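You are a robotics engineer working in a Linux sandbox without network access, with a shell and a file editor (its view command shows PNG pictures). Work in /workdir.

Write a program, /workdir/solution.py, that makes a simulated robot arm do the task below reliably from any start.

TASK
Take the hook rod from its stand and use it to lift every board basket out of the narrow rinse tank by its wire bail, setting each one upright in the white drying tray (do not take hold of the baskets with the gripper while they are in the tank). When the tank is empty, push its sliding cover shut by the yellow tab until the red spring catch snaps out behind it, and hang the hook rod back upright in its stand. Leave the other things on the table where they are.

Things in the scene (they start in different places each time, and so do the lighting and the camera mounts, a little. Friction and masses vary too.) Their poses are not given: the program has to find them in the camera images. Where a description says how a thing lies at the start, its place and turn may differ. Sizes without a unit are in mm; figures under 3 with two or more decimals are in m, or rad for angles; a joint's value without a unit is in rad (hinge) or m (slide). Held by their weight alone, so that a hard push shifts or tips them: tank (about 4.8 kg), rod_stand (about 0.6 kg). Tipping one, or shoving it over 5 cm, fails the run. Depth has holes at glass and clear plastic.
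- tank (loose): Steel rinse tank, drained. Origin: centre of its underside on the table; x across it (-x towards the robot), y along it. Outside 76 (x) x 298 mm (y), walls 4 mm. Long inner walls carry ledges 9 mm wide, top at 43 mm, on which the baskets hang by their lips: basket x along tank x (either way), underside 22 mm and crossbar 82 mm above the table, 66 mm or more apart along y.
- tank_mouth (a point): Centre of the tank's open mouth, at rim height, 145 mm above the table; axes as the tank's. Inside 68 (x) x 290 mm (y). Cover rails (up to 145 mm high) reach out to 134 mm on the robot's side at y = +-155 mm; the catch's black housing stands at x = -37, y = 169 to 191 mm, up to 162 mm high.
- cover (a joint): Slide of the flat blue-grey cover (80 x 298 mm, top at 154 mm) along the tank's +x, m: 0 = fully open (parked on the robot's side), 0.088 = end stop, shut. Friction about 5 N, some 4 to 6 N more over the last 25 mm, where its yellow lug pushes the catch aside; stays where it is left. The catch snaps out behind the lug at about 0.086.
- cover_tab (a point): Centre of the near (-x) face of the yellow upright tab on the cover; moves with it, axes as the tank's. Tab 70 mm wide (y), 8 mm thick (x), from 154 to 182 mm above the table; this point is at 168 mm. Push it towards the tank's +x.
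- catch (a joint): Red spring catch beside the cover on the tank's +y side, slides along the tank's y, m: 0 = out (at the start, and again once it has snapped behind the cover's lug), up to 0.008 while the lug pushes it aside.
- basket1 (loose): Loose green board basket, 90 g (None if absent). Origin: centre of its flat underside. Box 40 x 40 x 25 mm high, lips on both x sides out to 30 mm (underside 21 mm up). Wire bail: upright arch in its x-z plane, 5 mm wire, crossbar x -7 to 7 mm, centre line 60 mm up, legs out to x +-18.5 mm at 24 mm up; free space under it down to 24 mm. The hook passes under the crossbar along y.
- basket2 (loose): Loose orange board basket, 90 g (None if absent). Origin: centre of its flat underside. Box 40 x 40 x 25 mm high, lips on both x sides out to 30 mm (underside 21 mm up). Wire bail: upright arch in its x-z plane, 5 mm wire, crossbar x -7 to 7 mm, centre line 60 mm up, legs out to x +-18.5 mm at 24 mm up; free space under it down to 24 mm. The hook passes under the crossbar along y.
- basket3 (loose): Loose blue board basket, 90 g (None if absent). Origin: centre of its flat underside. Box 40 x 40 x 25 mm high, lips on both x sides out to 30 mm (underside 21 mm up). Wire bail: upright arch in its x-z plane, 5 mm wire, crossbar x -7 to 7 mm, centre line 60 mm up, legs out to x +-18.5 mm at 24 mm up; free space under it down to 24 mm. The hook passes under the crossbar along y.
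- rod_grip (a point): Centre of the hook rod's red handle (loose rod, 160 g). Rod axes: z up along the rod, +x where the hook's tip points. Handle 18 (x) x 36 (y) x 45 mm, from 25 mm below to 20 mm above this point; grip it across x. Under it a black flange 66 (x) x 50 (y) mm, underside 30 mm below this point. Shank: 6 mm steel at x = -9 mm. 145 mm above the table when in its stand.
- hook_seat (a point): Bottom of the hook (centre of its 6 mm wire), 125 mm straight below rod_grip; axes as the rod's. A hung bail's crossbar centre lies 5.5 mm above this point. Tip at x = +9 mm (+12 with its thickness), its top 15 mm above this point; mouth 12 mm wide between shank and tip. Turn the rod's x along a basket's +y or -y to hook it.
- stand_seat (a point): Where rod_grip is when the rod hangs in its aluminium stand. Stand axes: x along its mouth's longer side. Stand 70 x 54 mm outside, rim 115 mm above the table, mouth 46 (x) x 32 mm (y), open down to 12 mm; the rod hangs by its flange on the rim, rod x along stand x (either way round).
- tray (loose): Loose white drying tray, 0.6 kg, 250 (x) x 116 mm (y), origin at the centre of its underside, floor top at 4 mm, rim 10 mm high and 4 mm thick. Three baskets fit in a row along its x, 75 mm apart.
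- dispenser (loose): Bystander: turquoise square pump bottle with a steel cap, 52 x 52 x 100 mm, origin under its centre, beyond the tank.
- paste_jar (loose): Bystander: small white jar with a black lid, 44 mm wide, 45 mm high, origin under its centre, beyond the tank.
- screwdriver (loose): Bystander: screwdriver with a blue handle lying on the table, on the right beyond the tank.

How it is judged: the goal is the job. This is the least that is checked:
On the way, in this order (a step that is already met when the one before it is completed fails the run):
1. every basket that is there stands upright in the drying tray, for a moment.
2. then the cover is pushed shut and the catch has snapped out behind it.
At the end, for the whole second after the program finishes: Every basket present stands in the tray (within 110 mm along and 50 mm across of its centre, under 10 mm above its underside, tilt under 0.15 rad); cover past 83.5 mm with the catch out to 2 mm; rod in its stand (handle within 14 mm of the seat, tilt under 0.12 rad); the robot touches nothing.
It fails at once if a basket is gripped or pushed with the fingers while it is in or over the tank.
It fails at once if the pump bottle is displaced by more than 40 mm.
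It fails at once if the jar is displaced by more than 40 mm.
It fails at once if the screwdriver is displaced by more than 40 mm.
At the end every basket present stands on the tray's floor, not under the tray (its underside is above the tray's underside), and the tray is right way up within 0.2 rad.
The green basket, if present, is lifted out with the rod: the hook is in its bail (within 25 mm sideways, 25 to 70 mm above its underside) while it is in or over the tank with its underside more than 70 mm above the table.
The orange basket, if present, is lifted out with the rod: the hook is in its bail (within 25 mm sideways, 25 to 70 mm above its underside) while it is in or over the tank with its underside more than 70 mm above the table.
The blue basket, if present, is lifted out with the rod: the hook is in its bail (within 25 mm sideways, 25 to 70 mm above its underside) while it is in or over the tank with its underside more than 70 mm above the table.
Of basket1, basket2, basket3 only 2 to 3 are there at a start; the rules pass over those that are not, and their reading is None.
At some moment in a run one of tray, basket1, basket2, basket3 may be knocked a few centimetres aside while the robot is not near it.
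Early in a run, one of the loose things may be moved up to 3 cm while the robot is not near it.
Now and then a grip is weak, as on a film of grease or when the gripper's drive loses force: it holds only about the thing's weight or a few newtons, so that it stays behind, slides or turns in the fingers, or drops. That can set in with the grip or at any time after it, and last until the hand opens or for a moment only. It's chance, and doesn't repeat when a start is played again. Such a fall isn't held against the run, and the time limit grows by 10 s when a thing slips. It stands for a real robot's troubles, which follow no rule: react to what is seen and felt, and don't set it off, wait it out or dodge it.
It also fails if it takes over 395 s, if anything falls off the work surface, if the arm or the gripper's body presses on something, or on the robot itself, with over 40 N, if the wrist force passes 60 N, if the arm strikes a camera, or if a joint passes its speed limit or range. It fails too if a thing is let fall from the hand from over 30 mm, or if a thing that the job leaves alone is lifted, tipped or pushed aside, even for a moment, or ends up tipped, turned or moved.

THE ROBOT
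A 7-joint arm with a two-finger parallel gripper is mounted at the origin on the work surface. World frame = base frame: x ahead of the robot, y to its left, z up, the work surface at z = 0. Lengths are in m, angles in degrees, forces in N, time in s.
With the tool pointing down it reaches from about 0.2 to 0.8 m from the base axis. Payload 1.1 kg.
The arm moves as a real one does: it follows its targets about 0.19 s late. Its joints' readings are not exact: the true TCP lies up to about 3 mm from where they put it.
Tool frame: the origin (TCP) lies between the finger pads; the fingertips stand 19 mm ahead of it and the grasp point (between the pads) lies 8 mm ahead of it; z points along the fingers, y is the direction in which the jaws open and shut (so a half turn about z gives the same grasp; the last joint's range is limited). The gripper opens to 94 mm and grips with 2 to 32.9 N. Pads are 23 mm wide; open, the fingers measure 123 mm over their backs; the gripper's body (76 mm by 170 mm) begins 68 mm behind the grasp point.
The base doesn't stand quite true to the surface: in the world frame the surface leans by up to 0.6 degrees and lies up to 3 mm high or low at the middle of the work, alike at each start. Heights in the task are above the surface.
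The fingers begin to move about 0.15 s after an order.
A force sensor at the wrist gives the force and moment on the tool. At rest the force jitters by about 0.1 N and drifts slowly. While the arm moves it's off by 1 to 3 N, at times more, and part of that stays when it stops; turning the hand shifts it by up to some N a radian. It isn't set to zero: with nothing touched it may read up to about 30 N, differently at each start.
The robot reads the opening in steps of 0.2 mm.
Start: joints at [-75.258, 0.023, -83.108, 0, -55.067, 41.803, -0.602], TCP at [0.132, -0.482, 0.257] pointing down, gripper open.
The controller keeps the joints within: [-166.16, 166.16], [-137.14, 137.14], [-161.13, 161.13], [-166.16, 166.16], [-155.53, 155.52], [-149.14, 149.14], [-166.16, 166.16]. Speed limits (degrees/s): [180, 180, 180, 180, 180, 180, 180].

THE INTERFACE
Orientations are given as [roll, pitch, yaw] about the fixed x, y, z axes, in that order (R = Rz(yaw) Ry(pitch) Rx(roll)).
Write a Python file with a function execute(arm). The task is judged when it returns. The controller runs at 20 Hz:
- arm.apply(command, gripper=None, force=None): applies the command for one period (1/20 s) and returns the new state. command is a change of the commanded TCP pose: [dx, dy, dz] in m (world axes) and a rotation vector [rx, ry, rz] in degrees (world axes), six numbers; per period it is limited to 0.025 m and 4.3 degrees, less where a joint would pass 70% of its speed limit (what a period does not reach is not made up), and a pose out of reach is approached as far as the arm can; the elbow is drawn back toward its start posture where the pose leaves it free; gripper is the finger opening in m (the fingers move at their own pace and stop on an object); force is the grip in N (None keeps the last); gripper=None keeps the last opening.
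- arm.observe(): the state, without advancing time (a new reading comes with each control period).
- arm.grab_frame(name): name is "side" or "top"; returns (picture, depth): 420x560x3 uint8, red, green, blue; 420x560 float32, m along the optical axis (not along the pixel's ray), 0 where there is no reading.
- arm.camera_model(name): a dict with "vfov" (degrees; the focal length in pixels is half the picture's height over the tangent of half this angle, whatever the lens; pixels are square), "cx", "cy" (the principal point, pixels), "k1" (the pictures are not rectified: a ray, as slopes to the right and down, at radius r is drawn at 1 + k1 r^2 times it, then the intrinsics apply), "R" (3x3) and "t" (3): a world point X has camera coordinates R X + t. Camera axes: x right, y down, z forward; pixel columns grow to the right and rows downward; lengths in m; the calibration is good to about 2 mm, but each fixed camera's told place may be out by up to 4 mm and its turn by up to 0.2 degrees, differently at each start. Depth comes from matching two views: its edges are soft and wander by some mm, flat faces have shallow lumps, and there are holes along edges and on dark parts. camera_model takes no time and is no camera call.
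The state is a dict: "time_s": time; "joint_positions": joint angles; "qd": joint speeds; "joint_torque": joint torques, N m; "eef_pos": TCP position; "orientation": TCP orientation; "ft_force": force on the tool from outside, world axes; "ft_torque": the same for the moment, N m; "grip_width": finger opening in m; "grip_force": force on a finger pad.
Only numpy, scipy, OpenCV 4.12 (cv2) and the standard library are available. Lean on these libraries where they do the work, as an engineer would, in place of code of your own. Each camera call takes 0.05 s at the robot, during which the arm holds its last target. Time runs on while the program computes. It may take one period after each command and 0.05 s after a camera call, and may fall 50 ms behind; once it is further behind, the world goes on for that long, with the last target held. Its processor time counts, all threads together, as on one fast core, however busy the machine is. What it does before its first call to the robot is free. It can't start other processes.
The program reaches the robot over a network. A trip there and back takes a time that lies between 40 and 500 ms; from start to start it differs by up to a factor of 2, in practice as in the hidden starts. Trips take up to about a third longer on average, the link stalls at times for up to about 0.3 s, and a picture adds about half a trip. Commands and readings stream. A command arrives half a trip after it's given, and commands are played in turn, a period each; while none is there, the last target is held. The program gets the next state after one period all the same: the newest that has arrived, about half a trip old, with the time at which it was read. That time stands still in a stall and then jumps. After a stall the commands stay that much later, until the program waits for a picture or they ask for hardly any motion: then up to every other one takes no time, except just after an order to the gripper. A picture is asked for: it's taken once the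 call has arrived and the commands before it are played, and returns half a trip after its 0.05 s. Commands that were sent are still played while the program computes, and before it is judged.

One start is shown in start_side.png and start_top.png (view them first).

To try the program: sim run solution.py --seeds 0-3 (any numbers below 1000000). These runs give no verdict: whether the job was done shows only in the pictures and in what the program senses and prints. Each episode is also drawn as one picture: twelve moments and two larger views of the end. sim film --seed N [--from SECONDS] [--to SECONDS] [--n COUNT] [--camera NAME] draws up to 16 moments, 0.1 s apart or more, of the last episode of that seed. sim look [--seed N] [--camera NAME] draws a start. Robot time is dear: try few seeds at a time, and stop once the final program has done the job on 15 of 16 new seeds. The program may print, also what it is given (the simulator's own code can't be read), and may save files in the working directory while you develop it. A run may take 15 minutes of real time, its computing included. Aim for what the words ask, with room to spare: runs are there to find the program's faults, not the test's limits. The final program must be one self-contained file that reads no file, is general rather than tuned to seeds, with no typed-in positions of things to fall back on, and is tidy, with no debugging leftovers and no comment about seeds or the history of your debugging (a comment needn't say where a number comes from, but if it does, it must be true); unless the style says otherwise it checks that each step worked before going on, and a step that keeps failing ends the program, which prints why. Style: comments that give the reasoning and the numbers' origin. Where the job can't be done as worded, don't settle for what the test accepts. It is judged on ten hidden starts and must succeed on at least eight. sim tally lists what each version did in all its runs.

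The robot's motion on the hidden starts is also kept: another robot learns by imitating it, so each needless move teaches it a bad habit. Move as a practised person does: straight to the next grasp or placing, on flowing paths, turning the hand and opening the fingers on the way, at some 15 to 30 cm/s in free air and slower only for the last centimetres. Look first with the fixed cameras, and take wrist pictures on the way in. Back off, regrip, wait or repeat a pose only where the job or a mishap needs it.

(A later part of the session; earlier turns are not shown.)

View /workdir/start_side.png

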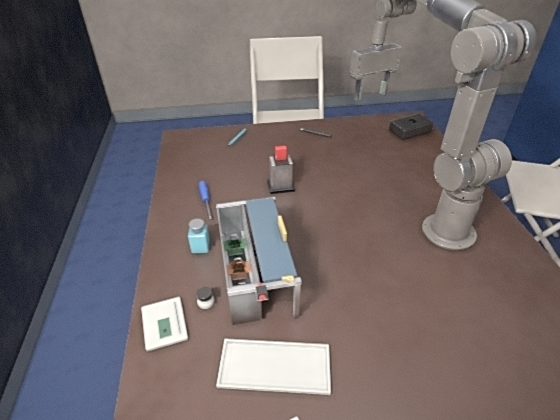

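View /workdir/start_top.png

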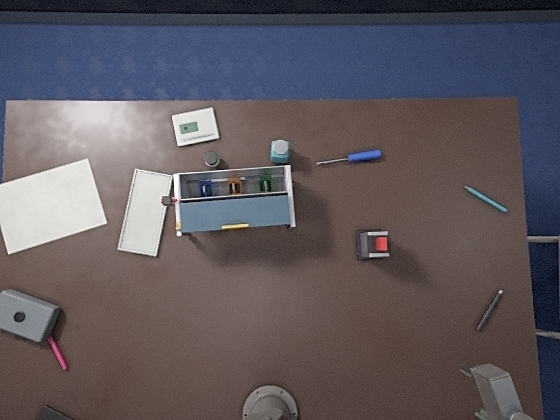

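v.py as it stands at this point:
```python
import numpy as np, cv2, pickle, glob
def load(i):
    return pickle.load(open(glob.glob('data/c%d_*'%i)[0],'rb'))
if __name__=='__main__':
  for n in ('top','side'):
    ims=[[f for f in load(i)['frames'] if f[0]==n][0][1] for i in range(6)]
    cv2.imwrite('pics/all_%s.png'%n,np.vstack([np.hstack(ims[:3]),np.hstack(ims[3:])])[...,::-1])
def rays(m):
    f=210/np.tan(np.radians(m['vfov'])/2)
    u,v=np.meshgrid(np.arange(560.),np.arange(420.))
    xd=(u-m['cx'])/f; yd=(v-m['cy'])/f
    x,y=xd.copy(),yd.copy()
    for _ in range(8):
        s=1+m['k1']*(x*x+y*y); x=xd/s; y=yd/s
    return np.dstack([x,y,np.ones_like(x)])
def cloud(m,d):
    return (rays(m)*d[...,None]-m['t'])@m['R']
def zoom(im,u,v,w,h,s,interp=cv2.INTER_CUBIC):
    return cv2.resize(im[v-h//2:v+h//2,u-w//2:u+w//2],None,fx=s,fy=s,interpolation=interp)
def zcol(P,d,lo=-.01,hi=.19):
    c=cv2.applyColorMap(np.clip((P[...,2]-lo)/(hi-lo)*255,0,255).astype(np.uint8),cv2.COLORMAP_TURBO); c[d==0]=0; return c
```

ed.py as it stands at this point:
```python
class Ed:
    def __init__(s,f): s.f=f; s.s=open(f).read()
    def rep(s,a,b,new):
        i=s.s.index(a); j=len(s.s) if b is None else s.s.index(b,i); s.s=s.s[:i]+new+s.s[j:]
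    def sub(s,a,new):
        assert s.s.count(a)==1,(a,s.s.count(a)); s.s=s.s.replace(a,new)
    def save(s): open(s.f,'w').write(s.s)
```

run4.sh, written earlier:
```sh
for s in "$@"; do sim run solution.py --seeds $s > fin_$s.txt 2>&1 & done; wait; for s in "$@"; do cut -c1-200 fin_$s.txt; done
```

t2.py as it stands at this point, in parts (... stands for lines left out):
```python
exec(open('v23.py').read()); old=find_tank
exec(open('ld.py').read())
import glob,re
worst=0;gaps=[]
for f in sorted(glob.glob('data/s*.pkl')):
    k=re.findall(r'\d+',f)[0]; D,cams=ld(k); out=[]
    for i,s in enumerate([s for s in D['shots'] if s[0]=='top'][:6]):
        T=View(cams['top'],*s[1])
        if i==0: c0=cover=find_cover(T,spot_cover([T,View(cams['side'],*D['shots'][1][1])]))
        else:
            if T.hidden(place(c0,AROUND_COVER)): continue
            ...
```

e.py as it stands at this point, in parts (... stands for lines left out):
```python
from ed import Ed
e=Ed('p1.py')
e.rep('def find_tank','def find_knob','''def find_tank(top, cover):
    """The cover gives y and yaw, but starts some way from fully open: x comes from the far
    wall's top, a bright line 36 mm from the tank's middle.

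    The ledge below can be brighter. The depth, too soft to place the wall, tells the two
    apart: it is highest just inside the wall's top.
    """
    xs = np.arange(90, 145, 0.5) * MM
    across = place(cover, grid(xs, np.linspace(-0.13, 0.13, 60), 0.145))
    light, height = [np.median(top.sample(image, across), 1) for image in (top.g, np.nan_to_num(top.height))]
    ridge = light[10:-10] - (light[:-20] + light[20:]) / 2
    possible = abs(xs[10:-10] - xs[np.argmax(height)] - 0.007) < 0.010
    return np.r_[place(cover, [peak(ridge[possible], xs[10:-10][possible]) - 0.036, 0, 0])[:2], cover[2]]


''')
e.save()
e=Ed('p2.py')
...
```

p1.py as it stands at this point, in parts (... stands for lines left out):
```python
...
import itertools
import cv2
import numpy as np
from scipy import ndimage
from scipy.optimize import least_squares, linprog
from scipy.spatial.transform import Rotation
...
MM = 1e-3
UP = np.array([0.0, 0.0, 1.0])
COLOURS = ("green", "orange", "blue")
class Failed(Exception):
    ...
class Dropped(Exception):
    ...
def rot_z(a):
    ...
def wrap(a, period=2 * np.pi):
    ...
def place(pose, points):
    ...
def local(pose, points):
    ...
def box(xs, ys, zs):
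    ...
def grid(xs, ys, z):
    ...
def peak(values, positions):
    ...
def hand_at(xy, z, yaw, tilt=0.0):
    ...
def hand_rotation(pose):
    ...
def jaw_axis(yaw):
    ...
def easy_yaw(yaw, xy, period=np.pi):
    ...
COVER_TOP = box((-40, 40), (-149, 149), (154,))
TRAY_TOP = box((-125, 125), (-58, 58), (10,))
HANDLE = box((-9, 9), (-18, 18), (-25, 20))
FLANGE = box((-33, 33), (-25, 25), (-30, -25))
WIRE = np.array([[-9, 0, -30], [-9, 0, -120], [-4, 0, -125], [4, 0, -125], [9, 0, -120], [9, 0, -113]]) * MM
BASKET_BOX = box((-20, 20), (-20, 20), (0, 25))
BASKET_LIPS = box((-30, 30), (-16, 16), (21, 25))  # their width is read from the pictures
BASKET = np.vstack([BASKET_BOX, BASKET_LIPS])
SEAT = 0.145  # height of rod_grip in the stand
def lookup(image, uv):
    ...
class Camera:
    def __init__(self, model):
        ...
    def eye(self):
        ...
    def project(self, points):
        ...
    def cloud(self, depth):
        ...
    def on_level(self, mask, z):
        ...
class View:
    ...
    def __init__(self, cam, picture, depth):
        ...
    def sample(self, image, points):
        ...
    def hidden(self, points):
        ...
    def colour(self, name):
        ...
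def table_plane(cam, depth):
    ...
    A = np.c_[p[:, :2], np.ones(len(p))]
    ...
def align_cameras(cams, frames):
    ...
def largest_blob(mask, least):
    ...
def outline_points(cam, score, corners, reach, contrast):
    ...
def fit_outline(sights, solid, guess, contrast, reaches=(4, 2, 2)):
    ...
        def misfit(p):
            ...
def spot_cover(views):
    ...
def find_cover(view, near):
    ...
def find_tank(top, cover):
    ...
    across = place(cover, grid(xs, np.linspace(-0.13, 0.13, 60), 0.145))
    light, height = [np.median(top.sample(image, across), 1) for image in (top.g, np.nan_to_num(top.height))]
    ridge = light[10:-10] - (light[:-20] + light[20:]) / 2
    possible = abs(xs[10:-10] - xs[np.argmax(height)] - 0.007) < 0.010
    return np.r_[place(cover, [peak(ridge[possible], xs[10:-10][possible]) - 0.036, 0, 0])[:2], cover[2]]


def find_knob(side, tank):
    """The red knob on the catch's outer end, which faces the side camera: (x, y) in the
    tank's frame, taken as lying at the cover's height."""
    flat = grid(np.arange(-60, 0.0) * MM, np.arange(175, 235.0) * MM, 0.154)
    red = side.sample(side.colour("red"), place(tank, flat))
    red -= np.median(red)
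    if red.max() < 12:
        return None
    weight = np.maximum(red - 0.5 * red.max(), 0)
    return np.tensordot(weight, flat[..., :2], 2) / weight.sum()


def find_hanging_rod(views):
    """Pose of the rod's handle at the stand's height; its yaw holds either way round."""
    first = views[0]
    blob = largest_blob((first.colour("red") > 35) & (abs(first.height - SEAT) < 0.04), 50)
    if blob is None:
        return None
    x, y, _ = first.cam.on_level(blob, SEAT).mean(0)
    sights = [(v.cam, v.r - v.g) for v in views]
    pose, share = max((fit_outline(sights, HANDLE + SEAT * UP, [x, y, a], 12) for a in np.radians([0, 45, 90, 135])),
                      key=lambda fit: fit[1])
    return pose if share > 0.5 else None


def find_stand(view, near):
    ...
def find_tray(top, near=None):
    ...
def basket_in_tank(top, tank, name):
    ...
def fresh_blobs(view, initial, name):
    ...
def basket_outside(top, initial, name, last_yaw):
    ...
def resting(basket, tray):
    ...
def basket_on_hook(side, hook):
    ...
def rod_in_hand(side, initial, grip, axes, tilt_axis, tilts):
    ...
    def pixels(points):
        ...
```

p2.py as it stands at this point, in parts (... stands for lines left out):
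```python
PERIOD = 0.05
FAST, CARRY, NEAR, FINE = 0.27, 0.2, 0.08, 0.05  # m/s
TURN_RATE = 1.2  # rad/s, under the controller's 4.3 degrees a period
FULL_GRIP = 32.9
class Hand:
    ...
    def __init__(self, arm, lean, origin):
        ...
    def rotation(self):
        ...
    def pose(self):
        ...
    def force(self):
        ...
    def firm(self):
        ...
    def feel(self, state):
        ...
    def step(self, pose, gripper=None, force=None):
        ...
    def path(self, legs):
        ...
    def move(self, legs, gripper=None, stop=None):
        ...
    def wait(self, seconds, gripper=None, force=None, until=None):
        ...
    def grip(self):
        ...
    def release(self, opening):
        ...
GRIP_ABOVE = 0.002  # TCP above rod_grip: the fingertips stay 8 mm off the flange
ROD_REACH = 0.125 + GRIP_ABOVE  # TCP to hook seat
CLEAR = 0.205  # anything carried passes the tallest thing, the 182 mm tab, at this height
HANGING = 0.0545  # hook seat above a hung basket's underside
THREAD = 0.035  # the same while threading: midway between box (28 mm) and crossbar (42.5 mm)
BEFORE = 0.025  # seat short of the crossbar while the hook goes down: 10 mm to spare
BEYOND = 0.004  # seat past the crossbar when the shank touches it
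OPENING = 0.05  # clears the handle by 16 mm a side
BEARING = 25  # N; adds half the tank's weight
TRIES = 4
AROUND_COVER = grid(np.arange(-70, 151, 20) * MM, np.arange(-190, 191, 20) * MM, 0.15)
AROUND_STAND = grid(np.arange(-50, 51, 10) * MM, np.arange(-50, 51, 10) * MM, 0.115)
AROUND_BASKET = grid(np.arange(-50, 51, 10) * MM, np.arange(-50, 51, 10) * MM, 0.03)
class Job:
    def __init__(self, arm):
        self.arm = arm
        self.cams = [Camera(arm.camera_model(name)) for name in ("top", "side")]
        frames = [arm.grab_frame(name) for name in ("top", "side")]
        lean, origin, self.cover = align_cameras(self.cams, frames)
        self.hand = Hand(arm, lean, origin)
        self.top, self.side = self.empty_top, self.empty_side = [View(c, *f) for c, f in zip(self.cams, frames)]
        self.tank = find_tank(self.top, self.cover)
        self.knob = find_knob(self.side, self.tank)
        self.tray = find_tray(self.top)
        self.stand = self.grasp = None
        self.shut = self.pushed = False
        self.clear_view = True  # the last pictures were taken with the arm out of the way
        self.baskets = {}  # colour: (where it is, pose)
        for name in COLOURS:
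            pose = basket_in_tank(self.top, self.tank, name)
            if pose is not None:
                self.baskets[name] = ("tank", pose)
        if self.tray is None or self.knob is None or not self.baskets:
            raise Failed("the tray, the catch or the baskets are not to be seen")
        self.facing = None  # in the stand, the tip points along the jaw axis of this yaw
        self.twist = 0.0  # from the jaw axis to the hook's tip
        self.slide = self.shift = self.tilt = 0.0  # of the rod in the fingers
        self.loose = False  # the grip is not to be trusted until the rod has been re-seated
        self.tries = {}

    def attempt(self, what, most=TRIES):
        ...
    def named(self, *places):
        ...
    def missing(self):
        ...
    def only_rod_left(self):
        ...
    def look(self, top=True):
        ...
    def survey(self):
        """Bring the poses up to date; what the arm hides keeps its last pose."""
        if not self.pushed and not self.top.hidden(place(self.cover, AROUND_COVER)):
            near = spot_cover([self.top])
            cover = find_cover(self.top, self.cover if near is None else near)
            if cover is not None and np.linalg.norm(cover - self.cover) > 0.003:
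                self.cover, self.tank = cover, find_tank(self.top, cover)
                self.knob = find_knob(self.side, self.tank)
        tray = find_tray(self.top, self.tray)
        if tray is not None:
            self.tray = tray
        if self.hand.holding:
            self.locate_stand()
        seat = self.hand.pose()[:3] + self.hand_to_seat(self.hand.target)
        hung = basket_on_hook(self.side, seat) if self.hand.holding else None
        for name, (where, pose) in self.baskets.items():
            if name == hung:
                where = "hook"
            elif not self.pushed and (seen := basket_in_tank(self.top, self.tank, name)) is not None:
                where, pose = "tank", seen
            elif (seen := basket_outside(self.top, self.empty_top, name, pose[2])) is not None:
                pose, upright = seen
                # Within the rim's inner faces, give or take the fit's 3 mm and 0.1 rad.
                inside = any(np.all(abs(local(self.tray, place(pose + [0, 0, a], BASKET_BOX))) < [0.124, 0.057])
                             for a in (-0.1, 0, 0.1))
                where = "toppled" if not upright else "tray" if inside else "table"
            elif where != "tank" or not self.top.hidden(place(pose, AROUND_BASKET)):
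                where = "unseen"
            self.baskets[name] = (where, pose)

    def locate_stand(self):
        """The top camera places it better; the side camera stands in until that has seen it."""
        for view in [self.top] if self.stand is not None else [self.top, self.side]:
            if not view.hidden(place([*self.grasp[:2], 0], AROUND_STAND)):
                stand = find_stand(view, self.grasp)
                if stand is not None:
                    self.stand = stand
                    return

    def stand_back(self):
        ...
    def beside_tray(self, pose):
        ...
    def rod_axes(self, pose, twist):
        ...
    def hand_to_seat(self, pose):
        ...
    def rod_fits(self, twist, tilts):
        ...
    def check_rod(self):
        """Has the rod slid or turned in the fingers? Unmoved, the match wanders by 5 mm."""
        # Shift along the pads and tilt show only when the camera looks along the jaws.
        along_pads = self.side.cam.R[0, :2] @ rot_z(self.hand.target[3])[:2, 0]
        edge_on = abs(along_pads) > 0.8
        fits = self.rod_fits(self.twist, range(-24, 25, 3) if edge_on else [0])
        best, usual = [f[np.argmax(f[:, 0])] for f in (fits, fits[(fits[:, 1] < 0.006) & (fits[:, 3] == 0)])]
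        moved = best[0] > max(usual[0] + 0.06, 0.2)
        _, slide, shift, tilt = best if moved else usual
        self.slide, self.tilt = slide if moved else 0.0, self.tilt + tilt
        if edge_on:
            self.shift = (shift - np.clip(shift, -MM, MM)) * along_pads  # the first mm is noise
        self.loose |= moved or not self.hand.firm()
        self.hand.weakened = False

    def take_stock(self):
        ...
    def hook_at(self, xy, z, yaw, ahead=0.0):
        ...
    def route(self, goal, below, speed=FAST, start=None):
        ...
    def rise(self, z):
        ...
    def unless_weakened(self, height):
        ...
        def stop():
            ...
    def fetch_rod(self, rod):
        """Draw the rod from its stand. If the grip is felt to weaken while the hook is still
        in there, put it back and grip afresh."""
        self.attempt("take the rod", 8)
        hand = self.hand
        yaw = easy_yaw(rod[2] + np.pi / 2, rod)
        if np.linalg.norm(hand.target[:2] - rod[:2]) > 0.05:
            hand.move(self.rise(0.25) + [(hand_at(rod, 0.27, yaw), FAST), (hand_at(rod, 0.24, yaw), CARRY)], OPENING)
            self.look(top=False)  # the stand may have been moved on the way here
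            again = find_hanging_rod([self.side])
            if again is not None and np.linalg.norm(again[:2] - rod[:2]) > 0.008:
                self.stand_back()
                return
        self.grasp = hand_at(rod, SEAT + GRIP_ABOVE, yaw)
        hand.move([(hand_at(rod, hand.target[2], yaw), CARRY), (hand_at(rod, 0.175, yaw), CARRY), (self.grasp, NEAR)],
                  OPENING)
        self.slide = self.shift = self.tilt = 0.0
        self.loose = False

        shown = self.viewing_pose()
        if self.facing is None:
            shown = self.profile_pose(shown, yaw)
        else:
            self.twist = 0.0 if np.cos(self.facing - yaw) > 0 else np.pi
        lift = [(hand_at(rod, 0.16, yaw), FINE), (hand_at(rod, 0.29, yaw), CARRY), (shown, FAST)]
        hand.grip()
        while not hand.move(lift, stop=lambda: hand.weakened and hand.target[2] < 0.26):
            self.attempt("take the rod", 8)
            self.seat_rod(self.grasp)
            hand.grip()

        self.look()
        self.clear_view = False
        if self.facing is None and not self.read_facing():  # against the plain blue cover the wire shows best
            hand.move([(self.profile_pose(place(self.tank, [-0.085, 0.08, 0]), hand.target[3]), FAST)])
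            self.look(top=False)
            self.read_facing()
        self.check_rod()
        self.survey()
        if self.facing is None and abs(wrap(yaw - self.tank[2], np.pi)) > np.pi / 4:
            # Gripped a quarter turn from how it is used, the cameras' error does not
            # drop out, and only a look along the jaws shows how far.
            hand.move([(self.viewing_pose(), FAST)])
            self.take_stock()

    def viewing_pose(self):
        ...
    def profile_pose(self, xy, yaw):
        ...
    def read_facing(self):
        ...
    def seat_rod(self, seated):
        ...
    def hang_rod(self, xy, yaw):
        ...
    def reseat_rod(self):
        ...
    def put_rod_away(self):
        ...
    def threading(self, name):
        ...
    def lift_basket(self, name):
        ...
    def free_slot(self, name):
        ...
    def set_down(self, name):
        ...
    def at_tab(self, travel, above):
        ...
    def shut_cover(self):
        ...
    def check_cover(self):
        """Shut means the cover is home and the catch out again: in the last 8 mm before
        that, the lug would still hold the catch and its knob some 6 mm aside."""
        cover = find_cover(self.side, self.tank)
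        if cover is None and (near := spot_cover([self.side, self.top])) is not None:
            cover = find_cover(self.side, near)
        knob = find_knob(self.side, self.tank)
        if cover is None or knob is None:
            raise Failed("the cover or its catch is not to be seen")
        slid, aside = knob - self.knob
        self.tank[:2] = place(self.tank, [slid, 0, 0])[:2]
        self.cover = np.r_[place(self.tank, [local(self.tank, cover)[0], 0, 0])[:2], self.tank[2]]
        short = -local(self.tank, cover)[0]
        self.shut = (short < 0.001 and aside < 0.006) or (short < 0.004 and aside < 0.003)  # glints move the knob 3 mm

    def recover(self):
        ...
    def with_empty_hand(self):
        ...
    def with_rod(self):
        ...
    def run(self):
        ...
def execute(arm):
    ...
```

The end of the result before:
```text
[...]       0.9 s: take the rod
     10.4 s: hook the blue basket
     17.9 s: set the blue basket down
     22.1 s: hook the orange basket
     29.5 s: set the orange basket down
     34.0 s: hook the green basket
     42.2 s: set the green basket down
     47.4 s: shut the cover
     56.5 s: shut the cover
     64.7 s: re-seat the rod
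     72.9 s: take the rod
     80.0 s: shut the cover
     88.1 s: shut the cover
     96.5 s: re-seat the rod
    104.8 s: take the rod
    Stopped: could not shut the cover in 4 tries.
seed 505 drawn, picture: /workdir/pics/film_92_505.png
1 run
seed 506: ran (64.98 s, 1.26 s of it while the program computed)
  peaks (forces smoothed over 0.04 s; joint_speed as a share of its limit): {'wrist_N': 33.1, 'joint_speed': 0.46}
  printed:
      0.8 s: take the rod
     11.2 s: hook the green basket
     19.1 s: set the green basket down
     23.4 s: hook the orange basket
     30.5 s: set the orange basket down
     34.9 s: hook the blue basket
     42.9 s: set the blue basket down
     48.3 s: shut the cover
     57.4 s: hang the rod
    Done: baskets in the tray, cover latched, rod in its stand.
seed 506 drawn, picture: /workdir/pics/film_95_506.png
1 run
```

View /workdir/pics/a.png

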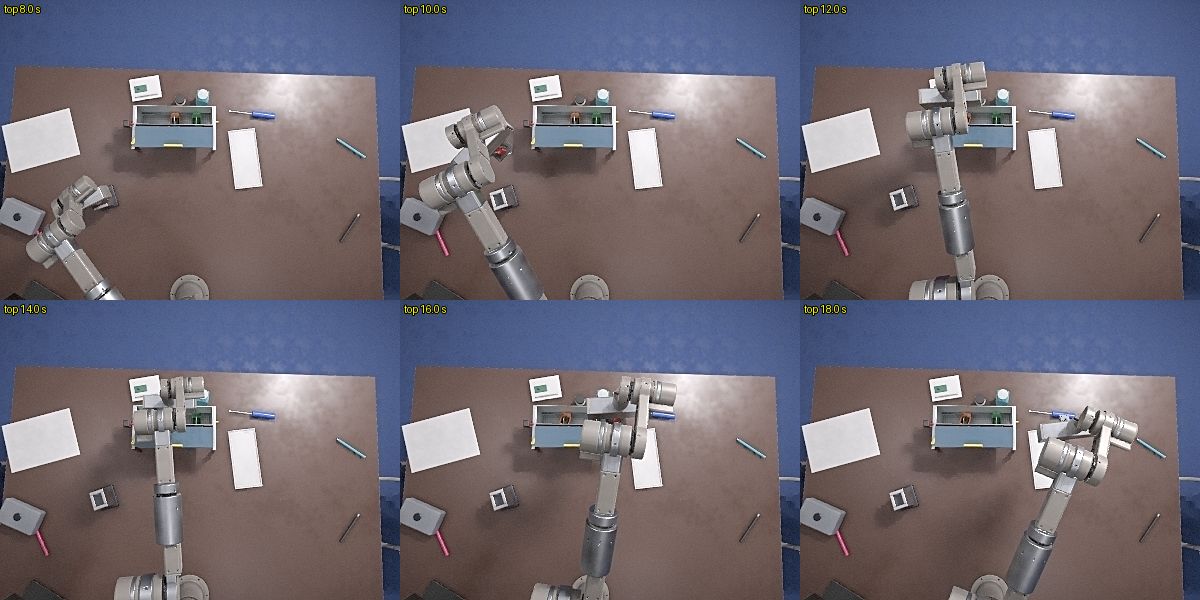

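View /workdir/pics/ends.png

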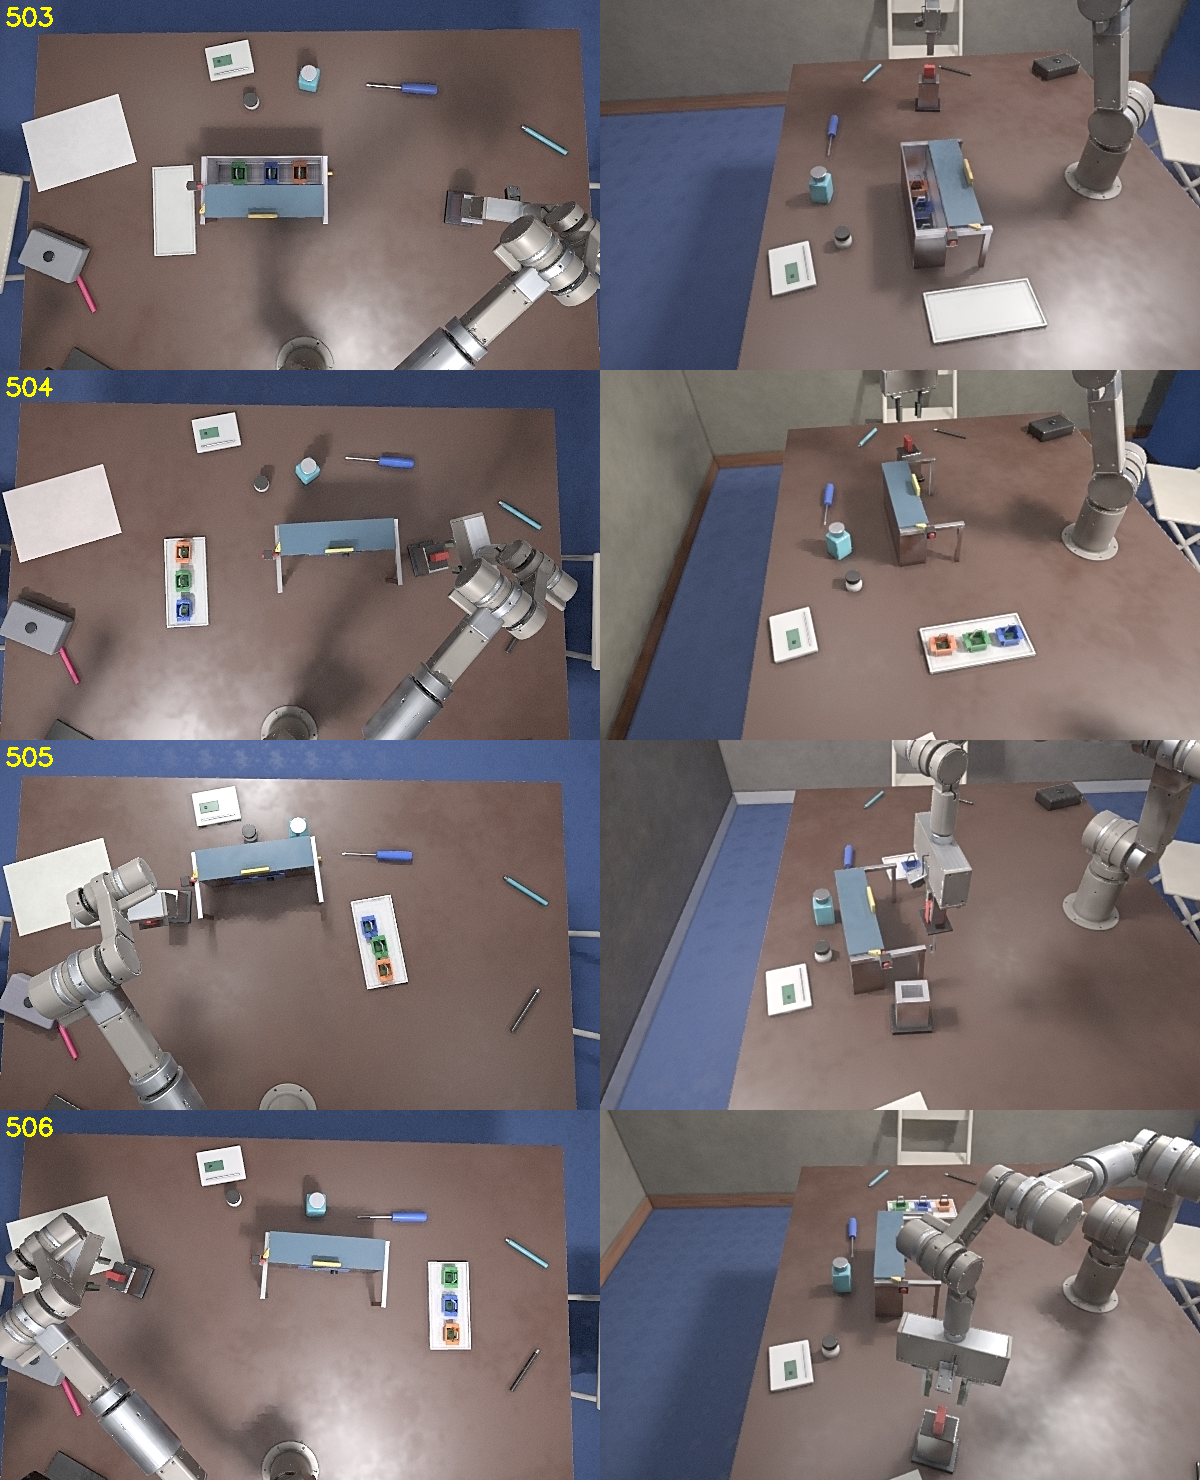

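```bash
cd /workdir; cp solution.py v26.py; cat p1.py p2.py dev.py > exp.py; cat >> exp.py <<'E'
_cc=Job.check_cover
def cc(s):
    c=find_cover(s.side,s.tank); k=find_knob(s.side,s.tank); print('   raw cover',None if c is None else (local(s.tank,c)*1e3).round(1),'knob',(k*1e3).round(1),'was',(s.knob*1e3).round(1))
    _cc(s)
    if s.tries['shut the cover']>=2: raise Failed('dev stop')
Job.check_cover=cc
E
(sim run exp.py --seeds 503 | cut -c1-200 | tail -4 > out_503.txt) & sim run exp.py --seeds 505 | cut -c1-110 > out_505.txt; wait; cat out_503.txt out_505.txt
```

```text
      0.9 s: take the rod
    saved 14707
seed 503 drawn, picture: /workdir/pics/film_96_503.png
1 run
seed 505: ran (66.33 s, 1.49 s of it while the program computed)
  peaks (forces smoothed over 0.04 s; joint_speed as a share of its limit): {'wrist_N': 33.36, 'joint_speed': 
  printed:
      0.9 s: take the rod
    !! firm 7.37
        read_facing 3.141592653589793 True
        check_rod [0. 0. 0.] False False
        survey [669.   93.8   8.7] [ 474.1 -246.6   10.8] {'green': ('tank', [669.5, 104.7, 8.7]), 'orange': (
     10.4 s: hook the blue basket
        check_rod [0.  1.9 0. ] False False
        survey [669.   93.8   8.7] [ 474.1 -246.6   10.8] {'green': ('tank', [668.7, 104.8, 8.7]), 'orange': (
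     18.0 s: set the blue basket down
        check_rod [0.  1.8 0. ] False False
        survey [669.   93.8   8.7] [ 474.1 -246.6   10.8] {'green': ('tank', [668.9, 104.8, 8.7]), 'orange': (
     22.2 s: hook the orange basket
        check_rod [0.  2.1 0. ] False False
        survey [669.   93.8   8.7] [ 474.6 -246.4   10.8] {'green': ('tank', [668.5, 104.8, 8.7]), 'orange': (
     29.8 s: set the orange basket down
        check_rod [0.  1.9 0. ] False False
        survey [669.   93.8   8.7] [ 474.4 -246.3   10.4] {'green': ('tank', [668.4, 104.9, 8.7]), 'orange': (
     34.1 s: hook the green basket
        check_rod [0.  0.6 0. ] False False
        survey [669.   93.8   8.7] [ 474.5 -246.3   10.8] {'green': ('hook', [668.4, 104.9, 8.7]), 'orange': (
     42.3 s: set the green basket down
        check_rod [0.  1.4 0. ] False False
        survey [669.   93.8   8.7] [ 474.2 -246.6   10.8] {'green': ('tray', [460.3, -246.5, 23.7]), 'orange':
     47.5 s: shut the cover
        check_rod [0.  0.3 0. ] False False
        survey [669.   93.8   8.7] [ 474.1 -246.6   10.8] {'green': ('tray', [460.2, -246.6, 23.6]), 'orange':
       raw cover [-0.3 -0. ] knob [-36.8 191.2] was [-57.3 225.9]
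        check_cover [-20.8  -0. ] [689.3  96.9   8.7] False
     56.5 s: shut the cover
        check_rod [0. 0. 0.] False False
        survey [689.3  96.9   8.7] [ 474.1 -246.6   10.8] {'green': ('tray', [460.3, -246.4, 23.5]), 'orange':
       raw cover [-6.5 -0.2] knob [-39.2 191.1] was [-57.3 225.9]
        check_cover [-24.5  -0. ] [707.1  99.7   8.7] False
    Stopped: dev stop.
    saved 28935
seed 505 drawn, picture: /workdir/pics/film_97_505.png
1 run
```

```bash
cd /workdir; cat > t2.py <<'E'
exec(open('ld.py').read())
from v import zoom
import glob,re
for f in sorted(glob.glob('data/s*.pkl')):
    k=re.findall(r'\d+',f)[0]; D,cams=ld(k); sh=D['shots']; V=lambda s:View(cams[s[0]],*s[1])
    T,S=V(sh[0]),V(sh[1]); tank=find_tank(T,find_cover(T,spot_cover([T,S])))
    ks=[find_knob(V(s),tank) for s in sh if s[0]=='side']
    r=find_hanging_rod([T,S]); rs=find_hanging_rod([S]); r2=find_hanging_rod([V(sh[2])]) if len(sh)>2 and sh[2][0]=='side' else None
    d=lambda a,b:None if a is None or b is None else ((a-b)[:2]*1e3).round(0)
    print(k.rjust(6),'rod side-both',d(rs,r),'pre-both',d(r2,r),'| knob',' '.join('-' if x is None else '%.0f,%.0f'%tuple(x*1e3) for x in ks[:3]+ks[-3:]))
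D,cams=ld(28935); sh=[s for s in D['shots'] if s[0]=='side']; row=[]
for s in (sh[0],sh[-2]):
    c=cams['side'].project(place([.669,.0938,.152],[-.037,.19,.154])).astype(int); row.append(zoom(s[1][0],c[0],c[1],90,90,4))
D,cams=ld(14707); sh=[s for s in D['shots'] if s[0]=='side']
r=find_hanging_rod([View(cams['side'],*sh[0][1])])
for s in sh[:2]:
    c=cams['side'].project(np.r_[r[:2],.14]).astype(int); row.append(zoom(s[1][0],c[0],c[1],60,60,6))
cv2.imwrite('pics/a.png',np.hstack(row)[...,::-1])
E
python3 t2.py
```

View /workdir/pics/a.png

```text
 10343 rod side-both None pre-both None | knob -37,194 -37,194 -37,194 -37,194 -37,194 -5,196
  1225 rod side-both [-1. -3.] pre-both [-1. -2.] | knob -35,193 -35,193 -36,193 -20,195 -20,195 -20,195
 14124 rod side-both [-0. -1.] pre-both [-0. -1.] | knob -37,194 -38,193 -37,194 -37,194 -37,193 -37,193
 14707 rod side-both [ 0. -7.] pre-both [ -1. -10.] | knob -37,195 -36,195 -37,195 -36,195
 15001 rod side-both [-0. -1.] pre-both [ 0. -1.] | knob -37,195 -37,196 -37,195 -37,195 -35,195 -25,224
 16674 rod side-both [ 0. -1.] pre-both [ 1. -1.] | knob -36,197 -36,197 -36,197 -36,197 -36,197 -37,197
 18496 rod side-both [-0. -2.] pre-both [-1. -2.] | knob -37,197 -37,197 -37,197 -37,197 -37,197 -37,197
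 18585 rod side-both [-0. -1.] pre-both [1. 2.] | knob -37,195 -37,195 -37,195 -37,195 -33,195 -33,195
 19276 rod side-both [-1. -2.] pre-both [-1. -2.] | knob -39,196 -37,196 -39,196 -38,196 -38,196 -38,196
 19706 rod side-both [-2. -3.] pre-both [-2. -2.] | knob -37,197 -36,197 -37,196 -36,197 -37,197 -37,197
 20297 rod side-both [-1. -2.] pre-both [0. 4.] | knob -39,195 -39,195 -39,196 -39,195 -40,196 -40,196
 20798 rod side-both [-2. -7.] pre-both [-2. -6.] | knob -35,195 -36,194 -35,194 -36,195 -36,193 -35,194
 22265 rod side-both [ 0. -1.] pre-both [ 0. -1.] | knob -37,197 -8,212 -37,197 -36,197 -36,196 -13,204
 23408 rod side-both [-1. -1.] pre-both [-1. -1.] | knob -38,196 -38,196 -37,196 -37,196 -37,196 -37,196
 26564 rod side-both [ 3. -2.] pre-both [ 0. -1.] | knob -35,198 -35,197 -35,198 -28,198 -28,198 -28,198
 27979 rod side-both [-1. -3.] pre-both [-1. -3.] | knob -37,198 -37,198 -37,198 -37,198 -37,198 -37,198
 28935 rod side-both [-0. -1.] pre-both [-1. -1.] | knob -57,226 -57,226 -37,191 -37,192 -37,191 -19,191
  3008 rod side-both [-0. -1.] pre-both [-1. -1.] | knob -35,193 -34,192 -34,192 -24,196 -22,195 -23,195
 31935 rod side-both [-0. -3.] pre-both [1. 2.] | knob -37,198 -37,198 -37,198 -37,198 -35,197 -
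 33049 rod side-both [-1. -3.] pre-both [-2. -3.] | knob -35,199 -36,199 -35,198 -36,198 -36,199 -36,199
 34281 rod side-both [ 0. -1.] pre-both [-0. -0.] | knob -36,194 -7,193 -35,194 -36,194 -36,194 -36,194
 34500 rod side-both [-1. -1.] pre-both [-1. -2.] | knob -38,197 -38,197 -38,198 -38,198 -38,198 -38,198
 34843 rod side-both [-1. -1.] pre-both [-1. -1.] | knob -36,196 -36,196 -37,195 -37,196 -28,196 -28,196
 35392 rod side-both [-1. -3.] pre-both [-0. -2.] | knob -36,195 -36,195 -36,195 -36,197 -35,196 -35,197
 40335 rod side-both [-0. -1.] pre-both [-0. -1.] | knob -37,194 -36,194 -36,194 -21,195 -22,192 -23,192
 42354 rod side-both [-0. -2.] pre-both [-0. -2.] | knob -38,195 -37,195 -38,195 -37,195 -38,195 -38,195
  4503 rod side-both [-1. -3.] pre-both [-2. -2.] | knob -35,195 -35,195 -35,195 -35,195 -35,195 -35,194
  5178 rod side-both [ 1. -4.] pre-both [ 1. -5.] | knob -37,192 -37,191 -36,191 -36,195 -35,194 -35,194
  5180 rod side-both [-1. -3.] pre-both [-1. -5.] | knob -35,196 -35,196 -36,196 -36,196 -35,196 -35,196
  5683 rod side-both [-1.  1.] pre-both [-1.  1.] | knob -38,196 -38,196 -37,196 -38,196 -37,196 -37,196
  6235 rod side-both [-1. -0.] pre-both [-1.  0.] | knob -37,199 -37,199 -38,198 -37,199 -37,199 -30,192
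  6257 rod side-both [-1. -1.] pre-both [-1. -2.] | knob -40,193 -40,193 -39,194 -39,194 -39,194 -39,194
  6448 rod side-both [-2. -1.] pre-both [ 0. -1.] | knob -37,198 -38,198 -37,199 -38,198 -38,198 -38,198
  8269 rod side-both [-0. -1.] pre-both [1. 0.] | knob -38,197 -37,196 -38,197 -38,196 -38,196 -38,196
  8389 rod side-both [ 0. -0.] pre-both [-0.  0.] | knob -38,195 -38,195 -38,195 -38,195 -38,194 -38,194
```

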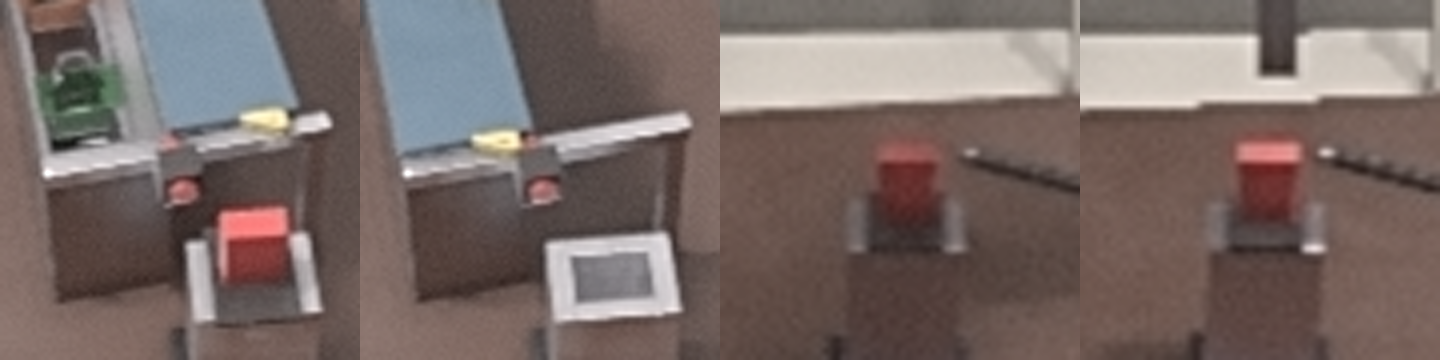

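```bash
cd /workdir; cat > e.py <<'E'
from ed import Ed
e=Ed('p1.py')
e.sub('xs[np.argmax(height)]','xs[np.argmax(height[:-20])]')
e.rep('def find_knob','def find_hanging_rod','''def find_knob(side, tank):
    """The red knob on the catch's outer end, which faces the side camera: (x, y) in the
    tank's frame, taken as lying at the cover's height. It shows at about (-37, 195) mm;
    the window leaves room for the catch's stroke and for the tank to slide."""
    flat = grid(np.arange(-52, -10.0) * MM, np.arange(180, 215.0) * MM, 0.154)
    red = side.sample(side.colour("red"), place(tank, flat))
    red -= np.median(red)
    if red.max() < 12:
        return None
    weight = np.maximum(red - 0.5 * red.max(), 0)
    return np.tensordot(weight, flat[..., :2], 2) / weight.sum()


''')
e.save()
e=Ed('p2.py')
e.sub('''        self.knob = find_knob(self.side, self.tank)
        self.tray =''','''        self.knobs = []  # every sighting before the push: any one of them may be spoilt by the red handle
        self.tray =''')
e.sub('''        if self.tray is None or self.knob is None or not self.baskets:
            raise Failed("the tray, the catch or the baskets are not to be seen")''','''        if self.tray is None or not self.baskets:
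            raise Failed("the tray or the baskets are not to be seen")''')
e.rep('''        if not self.pushed and not self.top.hidden''','''        tray = find_tray(self.top, self.tray)''','''        if not self.pushed:
            self.follow_tank()
''')
e.sub('''    def locate_stand(self):''','''    def follow_tank(self):
        """If the tank has been moved, its cover shows it, and the baskets have gone along."""
        view = self.side if self.top.hidden(place(self.cover, AROUND_COVER)) else self.top
        near = spot_cover([view])
        cover = None if near is None else find_cover(view, near)
        if cover is not None and np.linalg.norm(place(cover, COVER_TOP) - place(self.cover, COVER_TOP), axis=1).max() > 0.005:
            def along(pose):
                return np.r_[place(cover, np.r_[local(self.cover, pose), 0])[:2], cover[2]]

            self.baskets.update({name: ("tank", along(self.baskets[name][1])) for name in self.named("tank")})
            self.tank, self.cover = along(self.tank), cover
        if (knob := find_knob(self.side, self.tank)) is not None:
            self.knobs.append(knob)

    def locate_stand(self):''')
e.sub('''        if cover is not None and np.linalg.norm(place(cover, COVER_TOP) - place(self.cover, COVER_TOP), axis=1).max() > 0.005:
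''','''        if cover is not None and abs(place(cover, COVER_TOP) - place(self.cover, COVER_TOP)).max() > 0.005:
''')
e.sub('''        if cover is None or knob is None:
            if self.clear_view:''','''        if cover is None or knob is None or not self.knobs:
            if self.clear_view:''')
e.sub('knob - self.knob\n','knob - np.median(self.knobs, 0)\n')
e.sub('''        _, slide, shift, tilt = best if moved else usual
''','''        score, slide, shift, tilt = best if moved else usual
''')
e.sub('''        if edge_on:
            self.shift''','''        if edge_on and score > 0.2:  # less, and the rod was not really made out
            self.shift''')
e.rep('''        if np.linalg.norm(hand.target[:2] - rod[:2]) > 0.05:''','''        self.slide = self.shift = self.tilt = 0.0
        self.loose = self.suspect''','''        first_time = self.grasp is None
        self.grasp = hand_at(rod, SEAT + GRIP_ABOVE, yaw)
        hand.move(self.rise(0.25) + [(hand_at(rod, 0.27, yaw), FAST), (hand_at(rod, 0.24, yaw), CARRY)], OPENING)
        if first_time and self.rod_has_moved():
            self.stand_back()
            return
        hand.move([(hand_at(rod, 0.175, yaw), CARRY), (self.grasp, NEAR)])
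''')
e.sub('''        hand.move(self.rise(0.25) + [(hand_at(rod, 0.27, yaw), FAST), (hand_at(rod, 0.24, yaw), CARRY)], OPENING)
        if first_time and self.rod_has_moved():
            self.stand_back()
            return
        hand.move([(hand_at(rod, 0.175, yaw), CARRY), (self.grasp, NEAR)])
''','''        legs = [(hand_at(rod, 0.24, yaw), CARRY)]
        if np.linalg.norm(hand.target[:2] - rod[:2]) > 0.05:
            legs = self.rise(0.25) + [(hand_at(rod, 0.27, yaw), FAST)] + legs
        if first_time:
            hand.move(legs, OPENING)
            legs = []
            if self.rod_has_moved():
                self.stand_back()
                return
        hand.move(legs + [(hand_at(rod, 0.175, yaw), CARRY), (self.grasp, NEAR)], OPENING)
''')
e.sub('''    def inspect_rod(self):''','''    def rod_has_moved(self):
        """Early on, the stand may be moved while the arm is on its way. One camera alone
        can be 10 mm out along its line of sight, so it is compared with itself."""
        before = find_hanging_rod([self.side])
        self.look(top=False)
        now = find_hanging_rod([self.side])
        return before is not None and now is not None and np.linalg.norm((now - before)[:2]) > 0.008

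    def inspect_rod(self):''')
e.save()
E
python3 e.py; cat > t2.py <<'E'
exec(open('ld.py').read())
import glob,re
for f in sorted(glob.glob('data/s*.pkl')):
    k=re.findall(r'\d+',f)[0]; D,cams=ld(k); sh=D['shots']; V=lambda s:View(cams[s[0]],*s[1])
    T,S=V(sh[0]),V(sh[1]); near=spot_cover([T,S]); c0=np.mean([find_cover(T,near),find_cover(S,near)],0); tank=find_tank(T,c0)
    out=[];kn=[];after=[]
    for s in sh[2:]:
        v=V(s); n=spot_cover([v]); c=None if n is None else find_cover(v,n)
        d=None if c is None else abs(place(c,COVER_TOP)-place(c0,COVER_TOP)).max()*1e3
        if d is not None and d>30: after.append(1)
        if s[0]=='top' and v.hidden(place(c0,AROUND_COVER)): continue
        if not after: out.append(s[0][0]+('-' if d is None else '%.0f'%d))
        if s[0]=='side' and s is not sh[2]:
            x=find_knob(v,tank)
            if x is not None: (after if after else kn).append(x)
    a=[x for x in after if not isinstance(x,int)]
    print(k.rjust(6),*out,'| knob',len(kn),(np.median(kn,0)*1e3).round(1) if kn else None,'after',((a[0]-np.median(kn,0))*1e3).round(1) if a and kn else None)
E
python3 t2.py
```

```text
 10343 s5 t1 s0 t0 s1 t0 s1 t0 s1 t0 s1 t0 s2 s2 | knob 7 [-36.4 194. ] after [-0.1  0. ]
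  1225 s0 t0 s0 t0 s1 t0 s- t0 s0 t0 s0 t0 s0 s0 t1 s1 | knob 8 [-35.3 193.7] after [14.6  5.1]
 14124 s0 t1 s0 | knob 1 [-36.8 193.7] after [-0.1 -0.5]
 14707 s0 | knob 0 None after None
 15001 | knob 0 None after None
 16674 s0 t0 s0 t0 s0 | knob 2 [-36.3 197. ] after None
 18496 s0 t0 s0 t0 s0 t0 s0 t0 s1 t0 s1 t0 s1 s1 | knob 7 [-37.7 197.2] after None
 18585 s1 t0 s3 t0 s0 t1 s0 t0 s0 t1 s0 t0 s2 s2 | knob 7 [-37.2 195.2] after [4.1 0.2]
 19276 s0 s4 t0 s0 t0 s0 t0 s1 t0 s1 | knob 5 [-38.5 195.8] after None
 19706 s0 t1 s1 t0 s- t0 s- s2 t1 s1 t0 s2 s1 t2 s1 t0 s1 t0 s1 t0 s2 | knob 11 [-37.1 196.4] after [0.7 0.6]
 20297 s- s- t1 s- t1 s- t1 s- s- | knob 5 [-38.1 195.1] after [-0.3  0.9]
 20798 s0 t1 s0 t0 s- t1 s- t1 s0 s0 | knob 5 [-35.6 194. ] after [-0.6 -0.5]
 22265 s- t0 s1 t0 s0 t0 s0 t0 s0 s0 | knob 5 [-36.6 197. ] after [ 0.2 -0.8]
 23408 s0 t0 s0 t1 s0 t1 s1 t1 s0 t1 s0 t1 s0 s0 | knob 7 [-37.1 196.3] after [ 0.1 -0.5]
 26564 s0 t1 s0 t1 s1 t1 s1 t1 s1 t1 s0 t0 s1 s1 t1 s0 s1 | knob 9 [-35.8 198. ] after [7.6 0.4]
 27979 s0 t0 s0 t1 s1 t1 s- t0 s0 t1 s1 s0 t1 s1 t1 s- s1 | knob 9 [-36.2 197.8] after [-0.1  0.2]
 28935 s- t0 s0 t1 s0 t1 s0 t1 s1 t1 s1 t1 s1 s1 | knob 7 [-36.4 191.6] after [-0.2 -0.4]
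  3008 s0 t0 s0 | knob 1 [-33.8 191.2] after [10.1  4.5]
 31935 s1 t0 s0 | knob 1 [-36.3 198.2] after [ 2.  -0.9]
 33049 s1 t1 s0 t1 s21 t1 s- t1 s0 t1 s- t1 s1 t0 s1 t1 s1 t1 s1 s1 | knob 10 [-35.9 198.9] after [0.3 0.2]
 34281 s- s1 t0 s0 t1 s0 t1 s0 t0 s0 | knob 5 [-35.4 193.6] after None
 34500 s1 s4 t0 s1 t0 s0 t1 s1 s1 | knob 5 [-37.6 197.6] after [-0.2 -0.2]
 34843 s2 s2 s- t1 s2 t1 s3 t0 s2 t1 s2 t0 s3 s3 | knob 8 [-37.8 196.6] after [ 8.8 -0.5]
 35392 s0 t0 s0 t0 s0 s0 t0 s0 t0 s- t1 s- t0 s1 s0 | knob 8 [-36.3 195.2] after [1.5 1.2]
 40335 s0 s3 t0 s0 t0 s1 t1 s1 s1 | knob 5 [-36.9 193.5] after [15.8  1.8]
 42354 s1 t0 s0 s- | knob 2 [-37.9 194.7] after [-0.2 -0. ]
  4503 s1 t1 s0 s- t1 s- t1 s- t1 s1 s1 | knob 6 [-35.2 195. ] after [0.1 0.1]
  5178 s0 t1 s0 t1 s1 t1 s3 t0 s0 t0 s1 t0 s- s1 s1 t0 s- s1 | knob 10 [-36.6 190.8] after [0.6 3.4]
  5180 s1 t1 s0 t1 s1 t1 s- t1 s1 t1 s1 t1 s1 s0 | knob 7 [-35.9 196.4] after [0.3 0. ]
  5683 s1 t1 s1 t1 s1 t1 s1 t0 s1 t0 s1 t1 s1 s1 s- | knob 8 [-36.4 195.7] after [0.  0.2]
  6235 s- s- t1 s- t1 s- t0 s- t0 s- s- s- | knob 7 [-37.  198.4] after [ 7.1 -6.7]
  6257 s0 t1 s1 t0 s0 t0 s0 t0 s0 s0 | knob 5 [-40.4 193.7] after [ 0.5 -0.1]
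  6448 s1 s1 s- t1 s0 t1 s0 t1 s0 t1 s0 t1 s0 s1 | knob 8 [-36.6 198.5] after [-0.3 -0.8]
  8269 s0 t0 s0 t1 s- t1 s2 t1 s1 t1 s1 t1 s1 s0 | knob 7 [-37.6 196.6] after [-0. -0.]
  8389 s2 t0 s0 t0 s0 t0 s0 t0 s0 s0 | knob 5 [-37.6 195.2] after [-0.2 -0.6]
```

```bash
cd /workdir; cat > e.py <<'E'
from ed import Ed
e=Ed('p2.py')
e.sub('''        view = self.side if self.top.hidden(place(self.cover, AROUND_COVER)) else self.top
        near = spot_cover([view])
        cover = None if near is None else find_cover(view, near)
''','''        near = None if self.top.hidden(place(self.cover, AROUND_COVER)) else spot_cover([self.top])
        cover = None if near is None else find_cover(self.top, near)
''')
e.sub('''        if (knob := find_knob(self.side, self.tank)) is not None:
            self.knobs.append(knob)

    def locate_stand''','''
    def locate_stand''')
e.sub('''            self.follow_tank()
''','''            self.follow_tank()
            if (knob := find_knob(self.side, self.tank)) is not None:
                self.knobs.append(knob)
''')
e.save()
E
python3 e.py; cat p1.py p2.py > solution.py; awk 'length>120' solution.py
cat p1.py p2.py dev.py > exp.py; cat >> exp.py <<'E'
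_m=Job.rod_has_moved
def _forced(s):
    print('    really moved:',_m(s))
    d=np.array([.02,-.015,0]); s.tank=s.tank+d; s.cover=s.cover+d; s.baskets={n:(w,p+d) for n,(w,p) in s.baskets.items()}
    return True
Job.rod_has_moved=_forced
E
(sim run exp.py --seeds 503 | cut -c1-170 > out_503.txt) & sh run4.sh 505; wait; cat out_503.txt
```

```text
seed 505: ran (64.36 s, 1.33 s of it while the program computed)
  peaks (forces smoothed over 0.04 s; joint_speed as a share of its limit): {'wrist_N': 30.46, 'joint_speed': 0.39}
  printed:
      0.9 s: take the rod
     10.4 s: hook the blue basket
     18.0 s: set the blue basket down
     22.2 s: hook the orange basket
     29.8 s: set the orange basket down
     34.1 s: hook the green basket
     42.3 s: set the green basket down
     47.5 s: shut the cover
     56.6 s: hang the rod
    Done: baskets in the tray, cover latched, rod in its stand.
seed 505 drawn, picture: /workdir/pics/film_99_505.png
1 run
seed 503: ran (94.15 s, 2.43 s of it while the program computed)
  peaks (forces smoothed over 0.04 s; joint_speed as a share of its limit): {'wrist_N': 27.0, 'joint_speed': 0.38}
  printed:
      0.9 s: take the rod
        really moved: False
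        survey [527.5  98.3   0.2] [424.2 370.7   3.1] {'green': ('tank', [527.4, 181.7, 0.2]), 'orange': ('tank', [528.4, 12.0, 0.2]), 'blue': ('tank', [527.7, 90.0, 0.2
        stand_back
      6.4 s: take the rod
    !! firm 9.73
        read_facing 3.141592653589793 True
        check_rod [0. 0. 0.] False False
        survey [527.5  98.3   0.2] [424.2 370.7   3.1] {'green': ('tank', [527.2, 181.7, 0.2]), 'orange': ('tank', [528.6, 12.2, 0.2]), 'blue': ('tank', [528.1, 90.1, 0.2
        check_rod [ 0.  10.8  0. ] False False
        survey [527.5  98.3   0.2] [424.2 370.7   3.1] {'green': ('tank', [527.2, 181.6, 0.2]), 'orange': ('tank', [528.4, 11.9, 0.2]), 'blue': ('tank', [527.6, 90.3, 0.2
     16.2 s: hook the orange basket
        check_rod [ 0.  10.8  0. ] False False
        survey [527.5  98.3   0.2] [424.3 370.1   2.7] {'green': ('tank', [526.8, 181.8, 0.2]), 'orange': ('hook', [528.4, 11.9, 0.2]), 'blue': ('tank', [527.6, 90.3, 0.2
     23.7 s: set the orange basket down
        check_rod [ 0.  10.8  0. ] False False
        survey [527.5  98.3   0.2] [424.4 370.2   2.7] {'green': ('tank', [527.0, 181.8, 0.2]), 'orange': ('tray', [504.1, 376.7, 17.9]), 'blue': ('tank', [527.8, 90.3, 0
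     28.1 s: hook the green basket
        check_rod [ 0.  10.8  0. ] False False
        survey [527.5  98.3   0.2] [424.1 370.3   3.5] {'green': ('hook', [527.0, 181.8, 0.2]), 'orange': ('tray', [504.0, 376.7, 19.0]), 'blue': ('tank', [527.8, 90.1, 0
     34.7 s: set the green basket down
        check_rod [ 7.1 -7.1 12. ] False True
        survey [527.5  98.3   0.2] [424.3 370.    3.5] {'green': ('tray', [341.0, 366.8, 1.0]), 'orange': ('tray', [504.1, 376.7, 18.5]), 'blue': ('tank', [528.2, 90.0, 0
     39.1 s: check the rod for a slip
        check_rod [ 0.  10.8  0. ] False False
        survey [527.5  98.3   0.2] [424.2 370.7   3.1] {'green': ('tray', [341.3, 366.4, 1.9]), 'orange': ('tray', [504.2, 376.7, 18.9]), 'blue': ('tank', [528.0, 90.1, 0
     42.6 s: hook the blue basket
        check_rod [ 4.1 -1.1 12. ] False True
        survey [527.5  98.3   0.2] [424.4 370.3   3.2] {'green': ('tray', [341.2, 366.4, 0.8]), 'orange': ('tray', [504.0, 376.8, 19.2]), 'blue': ('hook', [528.0, 90.1, 0
     50.2 s: set the blue basket down
        check_rod [-1.5 10.8  0. ] False True
        survey [527.5  98.3   0.2] [424.1 370.7   3.1] {'green': ('tray', [341.0, 366.7, 2.2]), 'orange': ('tray', [503.7, 376.6, 17.9]), 'blue': ('tray', [433.9, 371.1, 
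     55.9 s: check the rod for a slip
        check_rod [ 0.  10.8  0. ] False False
        survey [527.5  98.3   0.2] [424.2 370.7   3.1] {'green': ('tray', [341.3, 366.4, 1.8]), 'orange': ('tray', [503.6, 376.6, 18.0]), 'blue': ('tray', [434.0, 371.0, 
     58.1 s: shut the cover
        check_rod [ 0.  10.8  0. ] False False
        survey [527.5  98.3   0.2] [424.2 370.7   3.1] {'green': ('tray', [341.2, 366.4, 2.9]), 'orange': ('tray', [503.6, 376.5, 19.0]), 'blue': ('tray', [433.9, 371.1, 
        check_cover [-16.5   0. ] [526.1  98.3   0.2] False
     68.2 s: shut the cover
        check_rod [ 0.  10.8  0. ] False False
        survey [526.1  98.3   0.2] [424.2 370.7   3.1] {'green': ('tray', [341.1, 366.6, 1.4]), 'orange': ('tray', [503.7, 376.5, 18.9]), 'blue': ('tray', [433.9, 371.0, 
        check_cover [-16.7  -0. ] [526.   98.3   0.2] False
     76.1 s: shut the cover
        check_rod [ 0.  10.8  0. ] False False
        survey [526.   98.3   0.2] [424.2 370.7   3.1] {'green': ('tray', [341.0, 366.5, 1.9]), 'orange': ('tray', [503.6, 376.5, 19.4]), 'blue': ('tray', [433.9, 371.1, 
        check_cover [-18.3   0. ] [527.2  98.3   0.2] False
     84.2 s: shut the cover
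        check_rod [ 0.  10.8  0. ] False False
        survey [527.2  98.3   0.2] [424.2 370.7   3.1] {'green': ('tray', [341.1, 366.4, 2.1]), 'orange': ('tray', [503.7, 376.6, 19.1]), 'blue': ('tray', [433.9, 371.0, 
        check_cover [-19.6  -0. ] [527.9  98.3   0.2] False
    Stopped: could not shut the cover in 4 tries.
    saved 14707
seed 503 drawn, picture: /workdir/pics/film_98_503.png
1 run
```

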